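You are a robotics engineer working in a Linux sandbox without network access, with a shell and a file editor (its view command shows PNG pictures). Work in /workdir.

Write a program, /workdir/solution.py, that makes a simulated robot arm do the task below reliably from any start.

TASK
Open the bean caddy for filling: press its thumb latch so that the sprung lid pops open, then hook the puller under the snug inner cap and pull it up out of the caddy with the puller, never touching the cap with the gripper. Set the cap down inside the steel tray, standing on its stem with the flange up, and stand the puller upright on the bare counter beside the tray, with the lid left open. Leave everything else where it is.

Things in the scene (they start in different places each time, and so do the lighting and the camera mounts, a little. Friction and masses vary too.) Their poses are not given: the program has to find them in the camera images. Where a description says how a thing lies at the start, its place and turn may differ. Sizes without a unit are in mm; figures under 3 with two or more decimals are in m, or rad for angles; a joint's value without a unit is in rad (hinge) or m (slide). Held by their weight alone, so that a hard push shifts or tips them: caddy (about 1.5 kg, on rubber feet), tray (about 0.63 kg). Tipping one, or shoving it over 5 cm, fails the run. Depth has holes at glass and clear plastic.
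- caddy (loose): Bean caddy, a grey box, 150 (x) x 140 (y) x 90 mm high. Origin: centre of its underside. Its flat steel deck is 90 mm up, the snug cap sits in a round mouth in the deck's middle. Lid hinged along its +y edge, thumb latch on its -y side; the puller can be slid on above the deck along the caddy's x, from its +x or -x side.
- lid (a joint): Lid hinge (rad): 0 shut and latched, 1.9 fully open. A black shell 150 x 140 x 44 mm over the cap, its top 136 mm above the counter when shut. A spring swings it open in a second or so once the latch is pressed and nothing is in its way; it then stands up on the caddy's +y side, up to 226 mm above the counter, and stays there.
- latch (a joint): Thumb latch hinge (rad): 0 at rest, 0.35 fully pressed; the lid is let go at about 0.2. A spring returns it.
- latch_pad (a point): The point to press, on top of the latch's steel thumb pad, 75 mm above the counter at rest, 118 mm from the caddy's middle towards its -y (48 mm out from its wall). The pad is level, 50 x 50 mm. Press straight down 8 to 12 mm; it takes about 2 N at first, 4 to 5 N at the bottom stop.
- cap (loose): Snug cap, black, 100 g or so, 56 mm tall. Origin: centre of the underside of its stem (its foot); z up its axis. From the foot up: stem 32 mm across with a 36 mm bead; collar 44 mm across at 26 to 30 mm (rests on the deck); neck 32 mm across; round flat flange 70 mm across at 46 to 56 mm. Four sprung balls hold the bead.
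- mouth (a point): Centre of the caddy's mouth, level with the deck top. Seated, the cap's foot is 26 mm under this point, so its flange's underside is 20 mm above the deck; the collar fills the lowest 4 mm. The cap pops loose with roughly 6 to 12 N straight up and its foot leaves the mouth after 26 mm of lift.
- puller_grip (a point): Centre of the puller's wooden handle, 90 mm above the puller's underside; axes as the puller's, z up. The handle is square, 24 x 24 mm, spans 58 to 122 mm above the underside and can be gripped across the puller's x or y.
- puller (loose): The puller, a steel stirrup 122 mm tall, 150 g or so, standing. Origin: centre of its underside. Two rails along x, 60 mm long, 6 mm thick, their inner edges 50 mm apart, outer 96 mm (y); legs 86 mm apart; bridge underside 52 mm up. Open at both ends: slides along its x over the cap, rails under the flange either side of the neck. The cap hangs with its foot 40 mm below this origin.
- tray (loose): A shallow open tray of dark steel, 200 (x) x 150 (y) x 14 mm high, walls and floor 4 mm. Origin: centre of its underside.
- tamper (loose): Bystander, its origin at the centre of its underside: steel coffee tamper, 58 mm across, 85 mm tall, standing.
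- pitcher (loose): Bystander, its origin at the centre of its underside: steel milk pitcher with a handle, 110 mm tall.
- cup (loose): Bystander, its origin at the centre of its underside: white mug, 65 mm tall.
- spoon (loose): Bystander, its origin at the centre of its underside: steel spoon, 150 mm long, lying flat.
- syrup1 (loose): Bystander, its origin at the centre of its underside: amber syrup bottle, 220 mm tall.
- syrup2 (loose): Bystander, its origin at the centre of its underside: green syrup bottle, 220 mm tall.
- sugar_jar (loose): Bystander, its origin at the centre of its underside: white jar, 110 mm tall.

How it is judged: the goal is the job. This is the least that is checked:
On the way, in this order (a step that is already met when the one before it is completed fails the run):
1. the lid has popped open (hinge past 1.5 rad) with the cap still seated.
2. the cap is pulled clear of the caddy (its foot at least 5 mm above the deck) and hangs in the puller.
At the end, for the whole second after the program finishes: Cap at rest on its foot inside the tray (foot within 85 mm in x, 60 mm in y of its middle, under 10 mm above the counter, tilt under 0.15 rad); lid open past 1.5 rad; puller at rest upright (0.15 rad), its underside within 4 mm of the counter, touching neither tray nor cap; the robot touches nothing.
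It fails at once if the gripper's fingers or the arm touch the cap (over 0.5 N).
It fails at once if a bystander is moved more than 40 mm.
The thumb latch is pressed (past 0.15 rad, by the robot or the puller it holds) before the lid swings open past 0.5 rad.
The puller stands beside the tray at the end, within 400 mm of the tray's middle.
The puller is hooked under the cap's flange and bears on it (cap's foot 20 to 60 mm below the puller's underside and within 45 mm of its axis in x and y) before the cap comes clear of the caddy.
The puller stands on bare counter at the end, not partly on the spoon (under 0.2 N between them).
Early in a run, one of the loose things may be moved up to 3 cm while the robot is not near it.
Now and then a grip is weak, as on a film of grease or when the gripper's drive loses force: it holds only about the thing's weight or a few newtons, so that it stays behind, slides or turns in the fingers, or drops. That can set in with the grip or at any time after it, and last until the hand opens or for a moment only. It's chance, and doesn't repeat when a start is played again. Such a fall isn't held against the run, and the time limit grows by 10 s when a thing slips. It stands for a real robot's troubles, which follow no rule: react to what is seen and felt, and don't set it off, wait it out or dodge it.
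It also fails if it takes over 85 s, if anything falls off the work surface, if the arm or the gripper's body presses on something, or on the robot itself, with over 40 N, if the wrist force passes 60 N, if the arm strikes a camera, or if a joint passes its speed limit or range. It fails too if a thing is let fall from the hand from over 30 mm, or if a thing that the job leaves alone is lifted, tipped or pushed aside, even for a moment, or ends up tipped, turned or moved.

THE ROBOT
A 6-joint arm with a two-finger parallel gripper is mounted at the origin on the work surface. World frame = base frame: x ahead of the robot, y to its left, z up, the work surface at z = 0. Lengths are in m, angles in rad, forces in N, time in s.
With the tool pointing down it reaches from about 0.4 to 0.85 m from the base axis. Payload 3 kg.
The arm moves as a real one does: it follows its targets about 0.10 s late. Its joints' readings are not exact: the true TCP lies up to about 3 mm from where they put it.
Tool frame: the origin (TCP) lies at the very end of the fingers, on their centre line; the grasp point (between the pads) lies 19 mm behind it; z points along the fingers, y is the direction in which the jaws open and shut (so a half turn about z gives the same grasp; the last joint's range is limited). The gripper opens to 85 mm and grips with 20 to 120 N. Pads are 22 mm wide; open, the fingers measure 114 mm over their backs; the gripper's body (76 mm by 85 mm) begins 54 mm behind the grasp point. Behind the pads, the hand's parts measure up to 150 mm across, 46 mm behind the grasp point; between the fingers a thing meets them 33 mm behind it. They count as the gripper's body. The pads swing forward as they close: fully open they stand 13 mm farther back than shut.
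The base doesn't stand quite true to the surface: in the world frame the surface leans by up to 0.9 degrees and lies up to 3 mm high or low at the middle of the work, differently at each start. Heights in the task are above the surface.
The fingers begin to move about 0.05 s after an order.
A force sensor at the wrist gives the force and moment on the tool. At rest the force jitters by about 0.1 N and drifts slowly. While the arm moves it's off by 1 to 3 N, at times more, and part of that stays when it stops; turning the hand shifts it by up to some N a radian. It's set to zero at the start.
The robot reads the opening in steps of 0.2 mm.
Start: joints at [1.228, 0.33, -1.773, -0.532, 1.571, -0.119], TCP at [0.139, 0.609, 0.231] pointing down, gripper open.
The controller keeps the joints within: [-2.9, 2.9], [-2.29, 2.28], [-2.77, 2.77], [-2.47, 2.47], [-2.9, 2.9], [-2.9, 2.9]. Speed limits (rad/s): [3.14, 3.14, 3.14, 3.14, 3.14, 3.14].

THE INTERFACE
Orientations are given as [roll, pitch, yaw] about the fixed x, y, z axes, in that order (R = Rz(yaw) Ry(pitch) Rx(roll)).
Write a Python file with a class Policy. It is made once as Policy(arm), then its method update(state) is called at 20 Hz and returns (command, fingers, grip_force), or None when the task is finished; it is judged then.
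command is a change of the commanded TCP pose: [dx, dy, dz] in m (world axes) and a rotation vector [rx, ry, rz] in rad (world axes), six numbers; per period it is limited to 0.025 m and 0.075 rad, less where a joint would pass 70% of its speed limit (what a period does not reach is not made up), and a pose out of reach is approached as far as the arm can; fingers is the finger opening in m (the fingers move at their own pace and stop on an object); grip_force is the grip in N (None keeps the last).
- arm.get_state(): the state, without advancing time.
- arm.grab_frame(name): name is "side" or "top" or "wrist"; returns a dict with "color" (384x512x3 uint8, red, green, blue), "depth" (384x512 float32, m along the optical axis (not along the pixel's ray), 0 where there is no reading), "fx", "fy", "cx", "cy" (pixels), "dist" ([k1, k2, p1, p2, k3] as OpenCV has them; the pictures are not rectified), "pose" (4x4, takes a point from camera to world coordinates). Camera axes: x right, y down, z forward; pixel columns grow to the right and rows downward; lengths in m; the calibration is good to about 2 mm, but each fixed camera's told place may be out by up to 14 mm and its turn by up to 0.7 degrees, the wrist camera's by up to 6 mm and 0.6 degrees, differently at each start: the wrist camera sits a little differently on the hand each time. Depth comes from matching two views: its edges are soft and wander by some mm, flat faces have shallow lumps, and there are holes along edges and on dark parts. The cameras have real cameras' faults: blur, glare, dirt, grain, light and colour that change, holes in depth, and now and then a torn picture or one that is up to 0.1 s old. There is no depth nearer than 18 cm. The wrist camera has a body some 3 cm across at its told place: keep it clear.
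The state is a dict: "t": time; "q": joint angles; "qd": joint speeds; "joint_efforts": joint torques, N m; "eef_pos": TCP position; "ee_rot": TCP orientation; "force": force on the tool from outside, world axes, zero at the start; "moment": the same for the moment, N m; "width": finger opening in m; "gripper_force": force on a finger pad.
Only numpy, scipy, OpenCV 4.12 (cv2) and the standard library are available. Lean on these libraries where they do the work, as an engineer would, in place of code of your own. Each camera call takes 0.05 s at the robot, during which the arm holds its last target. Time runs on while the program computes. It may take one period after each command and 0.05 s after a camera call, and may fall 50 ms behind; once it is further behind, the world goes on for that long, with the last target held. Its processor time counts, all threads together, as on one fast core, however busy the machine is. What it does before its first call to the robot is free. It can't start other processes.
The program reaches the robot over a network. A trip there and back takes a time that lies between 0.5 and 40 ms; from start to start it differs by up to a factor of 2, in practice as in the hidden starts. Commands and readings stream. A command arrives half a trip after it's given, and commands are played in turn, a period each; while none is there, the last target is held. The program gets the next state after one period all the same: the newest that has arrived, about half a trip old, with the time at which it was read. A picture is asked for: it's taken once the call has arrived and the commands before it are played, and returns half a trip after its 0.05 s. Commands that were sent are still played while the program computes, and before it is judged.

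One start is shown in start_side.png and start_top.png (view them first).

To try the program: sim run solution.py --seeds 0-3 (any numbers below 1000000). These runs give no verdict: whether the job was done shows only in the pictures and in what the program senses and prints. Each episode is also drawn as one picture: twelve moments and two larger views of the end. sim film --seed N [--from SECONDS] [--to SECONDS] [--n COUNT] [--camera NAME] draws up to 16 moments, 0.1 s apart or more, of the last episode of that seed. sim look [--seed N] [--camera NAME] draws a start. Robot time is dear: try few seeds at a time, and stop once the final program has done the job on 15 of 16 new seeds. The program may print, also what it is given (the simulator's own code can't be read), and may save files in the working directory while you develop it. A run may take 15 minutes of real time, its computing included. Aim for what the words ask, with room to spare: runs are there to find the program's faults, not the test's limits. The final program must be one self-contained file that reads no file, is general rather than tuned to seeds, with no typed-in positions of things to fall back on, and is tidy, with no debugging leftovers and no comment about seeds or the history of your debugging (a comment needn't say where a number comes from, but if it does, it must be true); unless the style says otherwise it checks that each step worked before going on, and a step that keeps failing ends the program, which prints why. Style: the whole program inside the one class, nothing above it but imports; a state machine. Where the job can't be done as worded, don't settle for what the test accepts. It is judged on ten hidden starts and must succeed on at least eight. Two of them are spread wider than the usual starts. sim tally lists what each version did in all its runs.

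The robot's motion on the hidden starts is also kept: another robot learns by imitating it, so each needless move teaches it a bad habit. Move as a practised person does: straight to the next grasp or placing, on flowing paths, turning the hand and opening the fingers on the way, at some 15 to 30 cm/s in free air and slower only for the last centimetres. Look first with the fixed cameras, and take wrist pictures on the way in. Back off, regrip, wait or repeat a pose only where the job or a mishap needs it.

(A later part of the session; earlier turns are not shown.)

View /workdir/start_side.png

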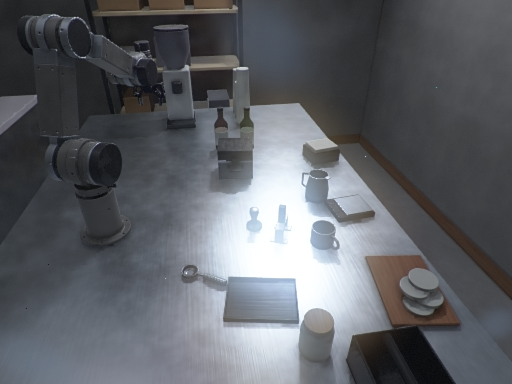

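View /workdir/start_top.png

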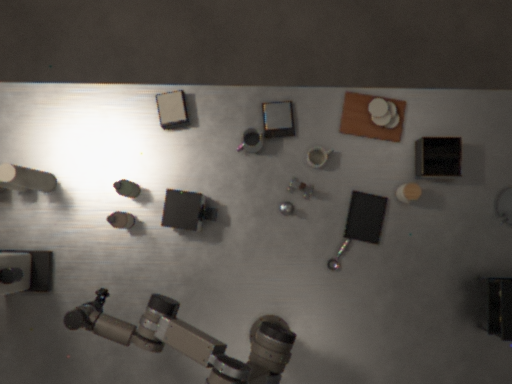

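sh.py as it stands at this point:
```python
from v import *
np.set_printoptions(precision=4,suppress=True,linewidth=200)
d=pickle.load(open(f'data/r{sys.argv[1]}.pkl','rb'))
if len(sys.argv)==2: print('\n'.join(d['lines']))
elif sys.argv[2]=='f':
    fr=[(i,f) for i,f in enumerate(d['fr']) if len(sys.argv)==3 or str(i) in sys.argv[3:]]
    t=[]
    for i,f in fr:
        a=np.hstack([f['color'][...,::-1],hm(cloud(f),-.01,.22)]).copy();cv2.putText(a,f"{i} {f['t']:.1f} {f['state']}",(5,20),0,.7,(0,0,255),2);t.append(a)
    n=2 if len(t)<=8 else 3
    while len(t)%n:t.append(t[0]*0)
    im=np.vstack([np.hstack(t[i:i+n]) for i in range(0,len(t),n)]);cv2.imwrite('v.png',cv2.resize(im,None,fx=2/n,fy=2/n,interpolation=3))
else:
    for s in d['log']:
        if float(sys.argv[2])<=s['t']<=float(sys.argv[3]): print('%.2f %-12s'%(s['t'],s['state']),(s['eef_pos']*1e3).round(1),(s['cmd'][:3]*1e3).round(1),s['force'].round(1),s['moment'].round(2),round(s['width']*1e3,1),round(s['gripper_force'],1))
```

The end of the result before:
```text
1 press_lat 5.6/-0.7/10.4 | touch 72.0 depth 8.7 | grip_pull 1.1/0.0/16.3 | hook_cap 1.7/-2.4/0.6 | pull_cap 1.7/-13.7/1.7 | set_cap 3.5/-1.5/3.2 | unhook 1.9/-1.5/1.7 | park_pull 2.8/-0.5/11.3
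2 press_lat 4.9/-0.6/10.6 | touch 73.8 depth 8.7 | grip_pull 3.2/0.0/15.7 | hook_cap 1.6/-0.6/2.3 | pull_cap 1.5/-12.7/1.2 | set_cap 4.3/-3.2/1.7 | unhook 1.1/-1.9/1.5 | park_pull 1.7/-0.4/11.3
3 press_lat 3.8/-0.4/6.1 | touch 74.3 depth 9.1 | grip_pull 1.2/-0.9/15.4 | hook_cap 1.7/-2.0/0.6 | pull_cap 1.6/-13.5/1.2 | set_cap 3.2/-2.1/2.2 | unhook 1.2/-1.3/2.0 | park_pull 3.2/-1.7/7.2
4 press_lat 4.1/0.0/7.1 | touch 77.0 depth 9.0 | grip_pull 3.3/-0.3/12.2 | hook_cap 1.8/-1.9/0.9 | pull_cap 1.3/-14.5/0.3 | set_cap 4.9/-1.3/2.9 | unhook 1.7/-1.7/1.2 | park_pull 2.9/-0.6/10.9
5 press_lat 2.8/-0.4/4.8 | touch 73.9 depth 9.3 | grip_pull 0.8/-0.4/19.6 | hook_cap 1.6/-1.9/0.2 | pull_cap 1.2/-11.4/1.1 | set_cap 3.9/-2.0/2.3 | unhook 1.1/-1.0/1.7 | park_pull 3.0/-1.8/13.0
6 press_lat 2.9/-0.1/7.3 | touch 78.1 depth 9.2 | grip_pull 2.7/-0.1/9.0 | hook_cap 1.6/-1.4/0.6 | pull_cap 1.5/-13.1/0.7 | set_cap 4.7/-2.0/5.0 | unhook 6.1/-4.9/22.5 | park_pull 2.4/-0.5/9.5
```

```bash
cd /workdir; python3 sh.py 6 16.8 19.5; sim tally; python3 sh.py 6 f 14 15 16 17
```

View /workdir/v.png

```text
16.81 set_cap      [ 651.4 -232.1  165.9] [ 649.7 -231.6  143.8] [ 0.2 -0.1 -3.6] [ 0.   -0.    0.01] 23.1 80.8
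16.86 set_cap      [ 651.3 -232.1  158.2] [ 649.7 -231.6  142.7] [ 0.3 -0.2 -3.1] [-0.06 -0.01  0.02] 23.1 80.5
16.99 set_cap      [ 650.9 -231.9  147.2] [ 649.6 -231.5  140.9] [-0.2 -0.9 -3.9] [-0.04  0.01  0.01] 22.7 80.6
17.04 set_cap      [ 650.8 -231.8  146.3] [ 649.6 -231.4  138.5] [ 0.1 -0.9 -2.8] [ 0.01 -0.    0.03] 22.7 80.5
17.09 set_cap      [ 650.8 -231.8  145.3] [ 649.5 -231.4  136.1] [ 0.4 -0.4 -1.8] [-0.01 -0.02  0.02] 22.7 80.5
17.14 set_cap      [ 650.6 -231.8  143.7] [ 649.4 -231.3  133.7] [ 0.5 -0.4 -2.1] [ 0.   -0.02  0.03] 22.7 80.5
17.19 set_cap      [ 650.4 -231.6  141.3] [ 649.3 -231.2  131.3] [ 0.1 -0.6 -2.6] [-0.   -0.01  0.01] 22.7 80.5
17.24 set_cap      [ 650.1 -231.5  138.7] [ 649.2 -231.1  129. ] [ 0.1 -0.4 -2.4] [ 0.   -0.    0.01] 22.7 80.5
17.29 set_cap      [ 649.9 -231.4  136. ] [ 649.1 -231.1  126.6] [-0.5 -0.4 -2.8] [ 0.   -0.    0.01] 22.7 80.5
17.34 set_cap      [ 649.8 -231.3  133.5] [ 649.  -231.   124.8] [-0.1 -0.2 -1.6] [-0.01 -0.02  0.02] 22.7 80.7
17.39 set_cap      [ 649.6 -231.3  131.1] [ 649.  -231.   124.2] [ 0.3  0.1 -1.5] [-0.03 -0.01  0.02] 22.7 80.7
17.44 set_cap      [ 649.4 -231.2  128.6] [ 649.  -231.   124.2] [ 0.2 -0.4 -1.7] [-0.02 -0.01  0.02] 22.7 80.7
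17.49 set_cap      [ 649.3 -231.1  126.5] [ 649.  -231.   124.2] [ 0.9 -0.4 -1.9] [-0.04 -0.01  0.02] 22.7 80.7
17.54 unhook       [ 649.2 -231.1  125.3] [ 649.  -231.   124.2] [ 0.3 -1.7  2. ] [-0.46 -0.07  0.01] 22.7 81.4
17.59 unhook       [ 649.4 -231.2  125.3] [ 648.9 -231.   124.2] [-0.3 -1.   1.4] [-0.2   0.14 -0.  ] 22.7 81.3
17.64 unhook       [ 649.5 -231.2  125.3] [ 648.6 -231.1  124.2] [-0.2 -0.9  1.6] [-0.18  0.05  0.04] 22.7 81.3
17.69 unhook       [ 649.5 -231.2  125.3] [ 648.  -231.2  124.2] [-0.2 -0.8  1.3] [-0.14  0.02 -0.01] 22.7 81.3
17.74 unhook       [ 649.5 -231.2  125.3] [ 647.1 -231.4  124.2] [ 0.6 -1.1  2.6] [-0.2  -0.07  0.03] 22.7 81.3
17.79 unhook       [ 649.3 -231.1  125.1] [ 645.7 -231.7  124.2] [ 1.  -1.9  6.5] [-0.64 -0.24  0.04] 22.9 81.9
17.84 unhook       [ 649.1 -231.1  124.9] [ 643.8 -232.2  124.2] [ 1.6 -3.1 10.7] [-1.1  -0.48  0.06] 22.9 82.5
17.89 unhook       [ 648.7 -231.3  124.6] [ 641.4 -232.7  124.2] [ 3.8 -4.4 15.8] [-1.59 -0.96  0.09] 22.9 83.1
17.94 unhook       [ 647.8 -231.7  123.8] [ 638.5 -233.4  124.2] [ 3.5 -3.6 24.4] [-1.46 -1.03  0.09] 22.9 84.3
17.99 unhook       [ 646.4 -232.3  123.6] [ 635.3 -234.1  124.2] [ 5.8 -4.4 22. ] [-1.69 -1.65  0.12] 22.9 83.9
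18.04 unhook       [ 644.1 -232.8  123.2] [ 631.8 -234.9  124.2] [ 4.1 -4.5 18.9] [-1.57 -1.1   0.09] 22.9 83.7
18.09 unhook       [ 640.2 -232.6  121. ] [ 628.1 -235.7  124.2] [ 1.1 -0.3 -1.6] [ 0.05 -0.08  0.03] 22.7 81.0
18.14 unhook       [ 635.4 -232.3  118.2] [ 624.3 -236.6  124.2] [ 0.3 -0.7 -2.8] [0.01 0.03 0.01] 22.7 80.9
18.19 unhook       [ 632.  -233.1  118.4] [ 620.5 -237.4  124.2] [ 0.5 -0.4 -1.6] [ 0.02 -0.02  0.03] 22.7 80.9
18.24 unhook       [ 628.8 -234.1  119.6] [ 616.7 -238.3  124.2] [ 0.  -0.8 -1.7] [-0.02 -0.03  0.01] 22.7 80.9
18.29 unhook       [ 625.3 -235.2  120.8] [ 612.9 -239.2  124.2] [ 0.6 -0.7 -1.2] [-0.02 -0.02  0.01] 22.7 80.9
18.34 unhook       [ 621.8 -236.3  121.7] [ 609.1 -240.   124.2] [-0.2 -1.3 -1.6] [-0.02 -0.02  0.02] 22.7 80.9
18.39 unhook       [ 618.1 -237.3  122.5] [ 605.2 -240.9  124.2] [ 0.6 -0.7 -1.1] [-0.02 -0.01  0.02] 22.7 80.9
18.44 unhook       [ 614.4 -238.3  123.1] [ 601.4 -241.7  124.2] [ 0.5 -0.7 -1.5] [-0.01 -0.03  0.02] 22.7 80.9
18.49 unhook       [ 610.6 -239.2  123.5] [ 597.6 -242.6  124.2] [ 0.3 -0.4 -1.2] [-0.02 -0.02  0.02] 22.7 80.9
18.54 unhook       [ 606.8 -240.2  123.8] [ 593.9 -243.4  124.2] [ 0.3 -0.3 -1.5] [-0.03 -0.01  0.02] 22.7 80.9
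18.59 unhook       [ 603.1 -241.1  124.1] [ 590.2 -244.3  124.2] [ 0.9 -0.4 -1.3] [-0.02 -0.03  0.01] 22.7 80.9
18.64 unhook       [ 599.3 -241.9  124.3] [ 586.6 -245.1  124.2] [ 0.2 -0.6 -1.4] [-0.02 -0.02  0.02] 22.7 80.9
18.69 unhook       [ 595.5 -242.8  124.4] [ 583.4 -245.8  124.2] [ 0.7 -0.7 -1.1] [-0.01 -0.01  0.01] 22.7 80.9
18.74 unhook       [ 591.9 -243.7  124.5] [ 580.5 -246.5  124.2] [ 0.6 -0.9 -1.3] [-0.01 -0.    0.03] 22.7 80.9
18.79 unhook       [ 588.3 -244.5  124.6] [ 578.1 -247.   124.2] [-0.  -0.4 -0.6] [-0.02 -0.01  0.01] 22.7 80.9
18.84 unhook       [ 585.  -245.3  124.7] [ 576.2 -247.4  124.6] [-0.2 -0.3 -1.1] [-0.01 -0.    0.02] 22.7 80.9
18.89 unhook       [ 582.  -246.   124.7] [ 574.8 -247.7  126.6] [-0.1 -0.7 -1.6] [-0.02 -0.01  0.02] 22.7 80.9
18.94 unhook       [ 579.4 -246.6  124.8] [ 573.9 -248.   130.9] [-0.3 -0.3 -1.2] [-0.03 -0.    0.  ] 22.7 80.9
18.99 unhook       [ 577.2 -247.   125.1] [ 573.3 -248.1  137.5] [-0.1 -0.6 -1.6] [-0.01  0.01  0.01] 22.7 80.9
19.04 unhook       [ 575.9 -247.6  127. ] [ 573.  -248.1  145.7] [-0.4  0.3 -3. ] [0.   0.06 0.02] 22.7 80.9
19.09 unhook       [ 575.9 -248.5  131.7] [ 572.9 -248.2  153.8] [ 0.9 -1.2 -0.4] [-0.09 -0.15  0.01] 22.7 80.9
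19.14 park_puller  [ 574.3 -248.2  136.4] [ 572.6 -248.6  160.5] [-0.3 -0.7 -1.9] [-0.05 -0.03  0.02] 22.7 80.9
19.27 park_puller  [ 571.3 -246.9  150.4] [ 571.5 -250.2  164.8] [ 0.2 -0.7 -0.2] [-0.02 -0.01  0.03] 22.7 80.9
19.32 park_puller  [ 571.5 -247.1  153. ] [ 569.1 -253.9  166.7] [ 0.6 -0.5 -2.5] [-0.01 -0.04  0.02] 22.7 80.9
19.38 park_puller  [ 571.1 -247.4  156.7] [ 565.3 -259.6  167.2] [ 0.5 -0.3 -2.1] [ 0.02 -0.02  0.03] 22.7 80.9
19.43 park_puller  [ 570.8 -248.6  161.4] [ 560.6 -266.5  167.2] [ 1.3  1.1 -0.4] [ 0.17 -0.11  0.04] 22.7 80.9
19.48 park_puller  [ 569.4 -251.8  165. ] [ 555.7 -273.9  167.2] [ 0.9  0.2 -0.4] [ 0.07 -0.07  0.01] 22.7 80.9
version 1, cap.py: 6 runs, on seeds 0-5; peak wrist force 0 N, highest fall 0 mm, largest shift of a thing to be left alone 0 mm
version 2, ex.py: 1 runs, on seeds 0; peak wrist force 2 N, highest fall 0 mm, largest shift of a thing to be left alone 0 mm
version 3, dev.py: 1 runs, on seeds 0; peak wrist force 22 N, highest fall 2 mm, largest shift of a thing to be left alone 0 mm
version 4, dev.py: 6 runs, on seeds 1-6; peak wrist force 22 N, highest fall 2 mm, largest shift of a thing to be left alone 0 mm
The program as it stands hasn't run.
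```

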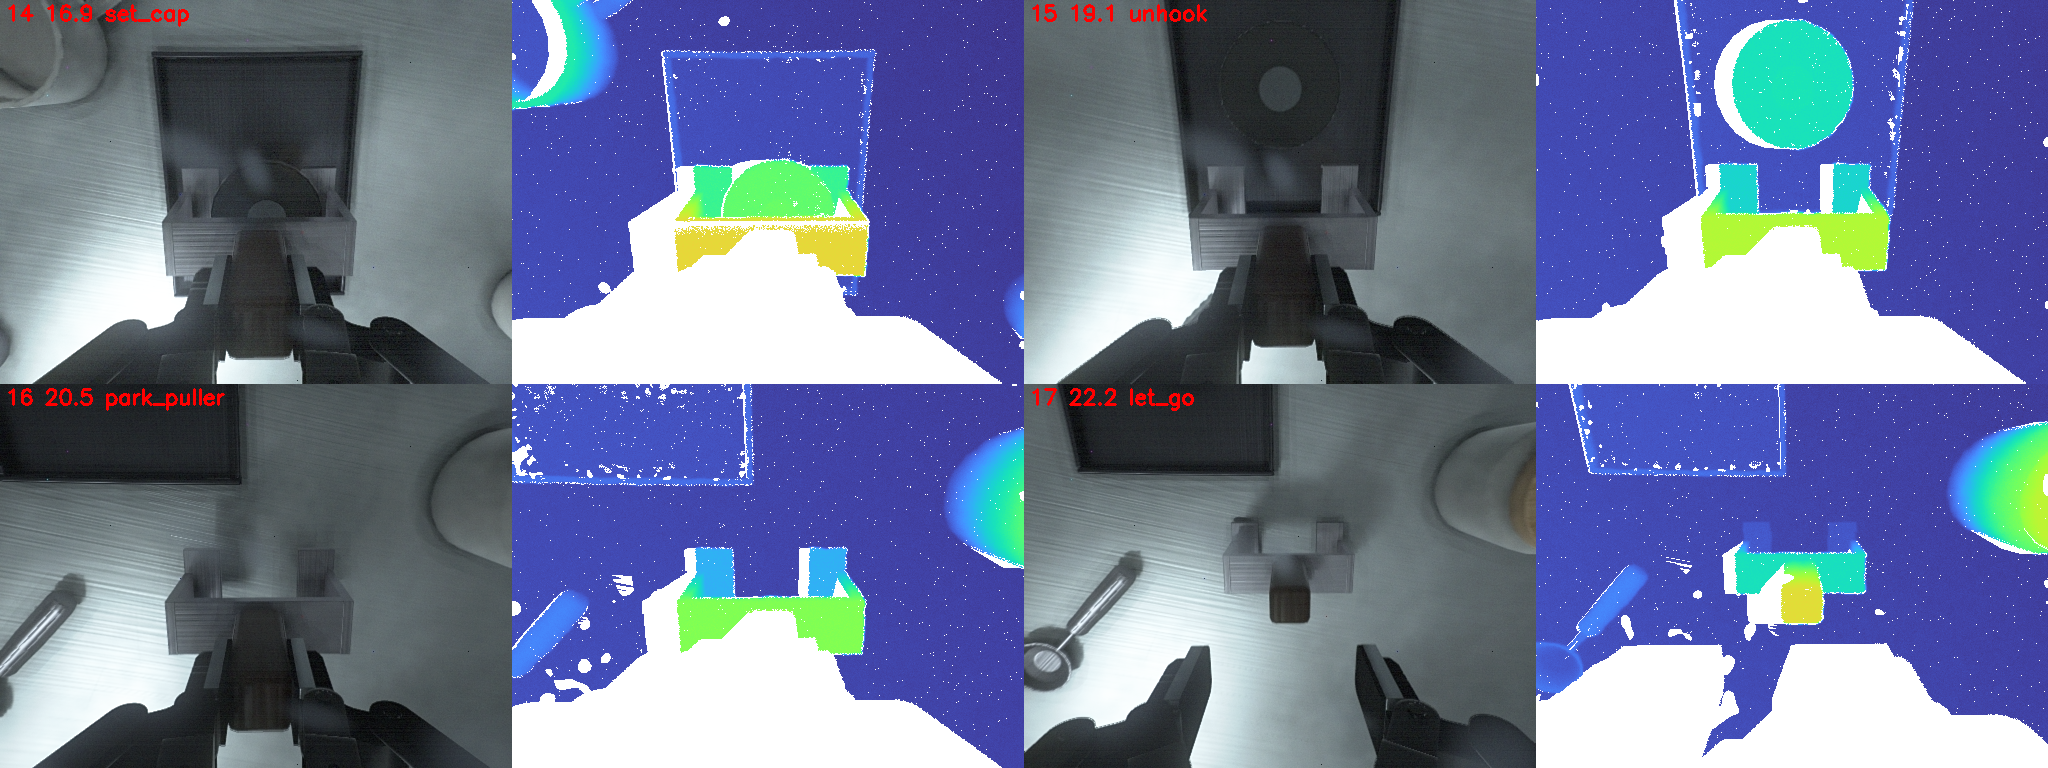

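```bash
cd /workdir; python3 sh.py 1 5.0 5.85;echo; python3 sh.py 2 5.0 5.85; echo; python3 sh.py 5 5.1 6.0; python3 - <<'E'
import pickle,numpy as np
for s in range(7):
    L=pickle.load(open(f'data/r{s}.pkl','rb'))['log']
    w=[(round(l['t'],1),round(l['width']*1e3,1)) for l in L if l['gripper_force']>30]
    print(s,[b for a,b in zip([(0,0)]+w,w) if a[1]!=b[1]])
E
```

```text
5.01 press_latch  [685.5 104.9  73.4] [685.3 104.7  68. ] [-1.4  1.   0.2] [-0.    0.   -0.02] 0.0 0.0
5.06 press_latch  [685.6 104.9  72. ] [685.3 104.7  67.6] [-3.3  1.4  3.1] [ 0.05  0.37 -0.02] 0.0 1.4
5.11 press_latch  [685.6 105.   70.6] [685.3 104.7  66.5] [-3.7  2.2  3.8] [0.23 0.53 0.  ] 0.0 1.6
5.16 press_latch  [685.5 105.1  69.3] [685.3 104.7  65. ] [-3.6  1.8  4. ] [ 0.17  0.49 -0.01] 0.0 1.8
5.21 press_latch  [685.5 105.2  68.4] [685.3 104.7  63.5] [-4.1  2.4  4.7] [ 0.28  0.63 -0.01] 0.0 2.0
5.26 press_latch  [685.6 105.2  67.5] [685.3 104.7  62.4] [-4.6  3.8  5.2] [ 0.47  0.68 -0.  ] 0.0 2.2
5.31 press_latch  [685.7 105.3  66.3] [685.3 104.7  62. ] [-4.5  4.2  6.1] [0.57 0.64 0.  ] 0.0 2.4
5.36 press_latch  [685.7 105.2  65. ] [685.3 104.7  62. ] [-4.1  3.7  6.7] [ 0.6   0.58 -0.01] 0.0 2.6
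5.41 press_latch  [685.8 105.3  63.9] [685.3 104.7  62. ] [-3.8  3.7  6.8] [ 0.61  0.51 -0.01] 0.0 2.6
5.46 check_lid    [685.8 105.2  63.4] [685.3 104.7  62.5] [-4.   4.2  8.6] [ 0.67  0.57 -0.01] 0.0 3.4
5.51 check_lid    [685.9 105.3  63.3] [685.3 104.7  64.6] [-5.5  4.4 10. ] [ 0.71  0.86 -0.02] 0.0 3.8
5.56 check_lid    [685.9 105.3  63.3] [685.3 104.7  69.2] [-5.6  4.4 10. ] [0.73 0.89 0.01] 0.0 3.7
5.61 check_lid    [685.9 105.3  63.3] [685.3 104.7  76.3] [-5.7  4.4 10. ] [ 0.72  0.9  -0.  ] 0.0 3.7
5.66 check_lid    [685.9 105.3  63.4] [685.3 104.7  85. ] [-5.5  4.5  6.9] [ 0.67  0.8  -0.02] 0.0 3.1
5.71 check_lid    [685.7 105.   65.5] [685.3 104.7  94.1] [ 1.7 -2.4  0.9] [-0.69 -0.62 -0.02] -0.0 1.9
5.76 check_lid    [684.8 104.6  70.1] [685.3 104.7 103.3] [0.3 0.6 0.4] [-0.14 -0.31 -0.02] -0.0 0.7
5.81 check_lid    [683.5 104.6  76.7] [685.3 104.7 112.5] [-1.5  0.9 -0.8] [ 0.02 -0.02 -0.03] 0.0 0.0

5.03 press_latch  [588.6  31.5  75.2] [588.4  32.1  69.5] [-0.5  0.1 -0.3] [-0.02 -0.02 -0.  ] 0.0 0.0
5.08 press_latch  [588.7  31.5  73.8] [588.4  32.1  69.1] [-1.7  0.4  2.6] [0.06 0.26 0.01] 0.0 1.4
5.12 press_latch  [588.7  31.5  72.4] [588.4  32.1  68.1] [-2.   0.8  3.2] [0.25 0.3  0.01] 0.0 1.6
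5.17 press_latch  [588.7  31.7  71. ] [588.4  32.1  66.7] [-1.7  0.6  3.4] [0.15 0.23 0.01] 0.0 1.8
5.22 press_latch  [588.7  31.8  70.1] [588.4  32.1  65.2] [-1.9  2.1  4.3] [0.43 0.24 0.  ] 0.0 2.0
5.28 press_latch  [588.8  31.8  69.3] [588.4  32.1  64.2] [-2.   3.   5.5] [0.65 0.26 0.  ] -0.0 2.2
5.33 press_latch  [588.8  31.8  68.1] [588.4  32.1  63.8] [-1.6  3.8  5.9] [0.74 0.22 0.02] -0.0 2.4
5.38 press_latch  [588.9  31.8  66.9] [588.4  32.1  63.8] [-1.9  3.6  6.4] [0.68 0.17 0.02] -0.0 2.5
5.42 press_latch  [589.   31.8  65.8] [588.4  32.1  63.8] [-1.6  3.6  6.9] [0.68 0.12 0.01] -0.0 2.7
5.47 check_lid    [589.   31.8  65.2] [588.4  32.1  64.3] [-1.4  3.3  7.8] [0.71 0.12 0.01] -0.0 3.2
5.53 check_lid    [589.1  31.8  65.1] [588.4  32.1  66.3] [-3.2  3.8 10.2] [0.8  0.42 0.02] -0.0 4.0
5.58 check_lid    [589.1  31.8  65.1] [588.4  32.1  70.8] [-3.4  3.8 10.3] [0.79 0.48 0.03] -0.0 4.0
5.62 check_lid    [589.1  31.8  65.1] [588.4  32.1  77.7] [-3.3  3.8 10.3] [0.79 0.48 0.02] -0.0 4.1
5.67 check_lid    [589.2  31.8  65.3] [588.4  32.1  86.2] [-3.4  3.   5. ] [0.59 0.46 0.03] -0.0 2.6
5.72 check_lid    [588.8  31.6  67.4] [588.4  32.1  95.2] [ 0.9 -3.7  2.2] [-0.73 -0.22 -0.  ] -0.0 1.9
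5.78 check_lid    [587.8  31.7  71.7] [588.4  32.1 104.1] [ 0.8 -1.1  1.2] [-0.22 -0.25 -0.01] 0.0 0.8
5.83 check_lid    [586.5  31.7  77.8] [588.4  32.1 113.1] [-0.4  0.2 -0.4] [ 0.01 -0.03  0.01] 0.0 0.0

5.11 press_latch  [698.4  20.5  78.4] [698.2  21.5  72.6] [ 0.9 -0.4  0.1] [-0.04 -0.05 -0.04] 0.0 0.0
5.16 press_latch  [698.4  20.4  76.9] [698.2  21.5  71.2] [ 1.2 -0.9  0.5] [-0.04 -0.05 -0.04] 0.0 0.0
5.21 press_latch  [698.4  20.5  75.4] [698.2  21.5  69.7] [ 0.7 -1.   0.5] [-0.05 -0.04 -0.03] 0.0 0.0
5.26 press_latch  [698.4  20.8  73.9] [698.2  21.5  69.3] [ 1.  -2.6  1.7] [-0.38 -0.08 -0.04] 0.0 0.9
5.31 press_latch  [698.5  21.1  72.6] [698.2  21.5  68.2] [ 0.4 -3.2  1.8] [-0.45  0.09 -0.04] 0.0 1.0
5.36 press_latch  [698.5  21.2  71.2] [698.2  21.5  66.8] [ 0.4 -3.2  1.7] [-0.53  0.05 -0.05] 0.0 1.2
5.41 press_latch  [698.4  21.3  70.3] [698.2  21.5  65.3] [ 0.7 -3.4  2. ] [-0.55  0.02 -0.05] 0.0 1.2
5.46 press_latch  [698.5  21.4  69.4] [698.2  21.5  64.2] [ 0.1 -3.1  2.1] [-0.5   0.12 -0.05] 0.0 1.4
5.51 press_latch  [698.5  21.6  68.1] [698.2  21.5  63.9] [-0.4 -2.7  2.9] [-0.34  0.18 -0.06] 0.0 1.5
5.56 press_latch  [698.4  21.8  66.7] [698.2  21.5  63.9] [-0.1 -1.3  3.2] [-0.06  0.22 -0.05] 0.0 1.7
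5.61 press_latch  [698.4  22.   65.6] [698.2  21.5  63.9] [-0.4 -0.7  3.2] [ 0.07  0.22 -0.04] 0.0 1.8
5.66 check_lid    [698.4  22.3  64.8] [698.2  21.5  64.4] [-0.4 -1.4  3.3] [-0.11  0.17 -0.06] 0.0 1.8
5.71 check_lid    [698.4  22.3  64.6] [698.2  21.5  66.4] [-0.4 -0.7  4.1] [ 0.06  0.19 -0.06] 0.0 1.8
5.76 check_lid    [698.4  22.3  64.6] [698.2  21.5  70.8] [-0.5 -0.7  4. ] [ 0.08  0.23 -0.07] 0.0 1.8
5.81 check_lid    [698.4  22.3  64.5] [698.2  21.5  77.7] [-0.6 -0.7  4.1] [ 0.08  0.22 -0.06] 0.0 1.8
5.86 check_lid    [698.4  22.3  64.6] [698.2  21.5  86.1] [-0.3 -0.7  3.7] [ 0.09  0.21 -0.05] -0.0 1.8
5.91 check_lid    [698.2  22.2  66.3] [698.2  21.5  94.9] [ 2.1 -4.   1.2] [-0.67 -0.34 -0.06] -0.0 1.4
5.96 check_lid    [697.2  22.   70.8] [698.2  21.5 103.8] [ 1.7 -2.5  0.9] [-0.27 -0.28 -0.05] 0.0 0.7
0 [(8.0, 23.1)]
1 [(9.0, 23.1)]
2 [(8.8, 23.1)]
3 [(8.7, 23.1)]
4 [(8.9, 23.1)]
5 [(9.8, 23.1), (10.0, 22.9)]
6 [(8.8, 23.1), (17.0, 22.7), (17.8, 22.9), (18.1, 22.7)]
```

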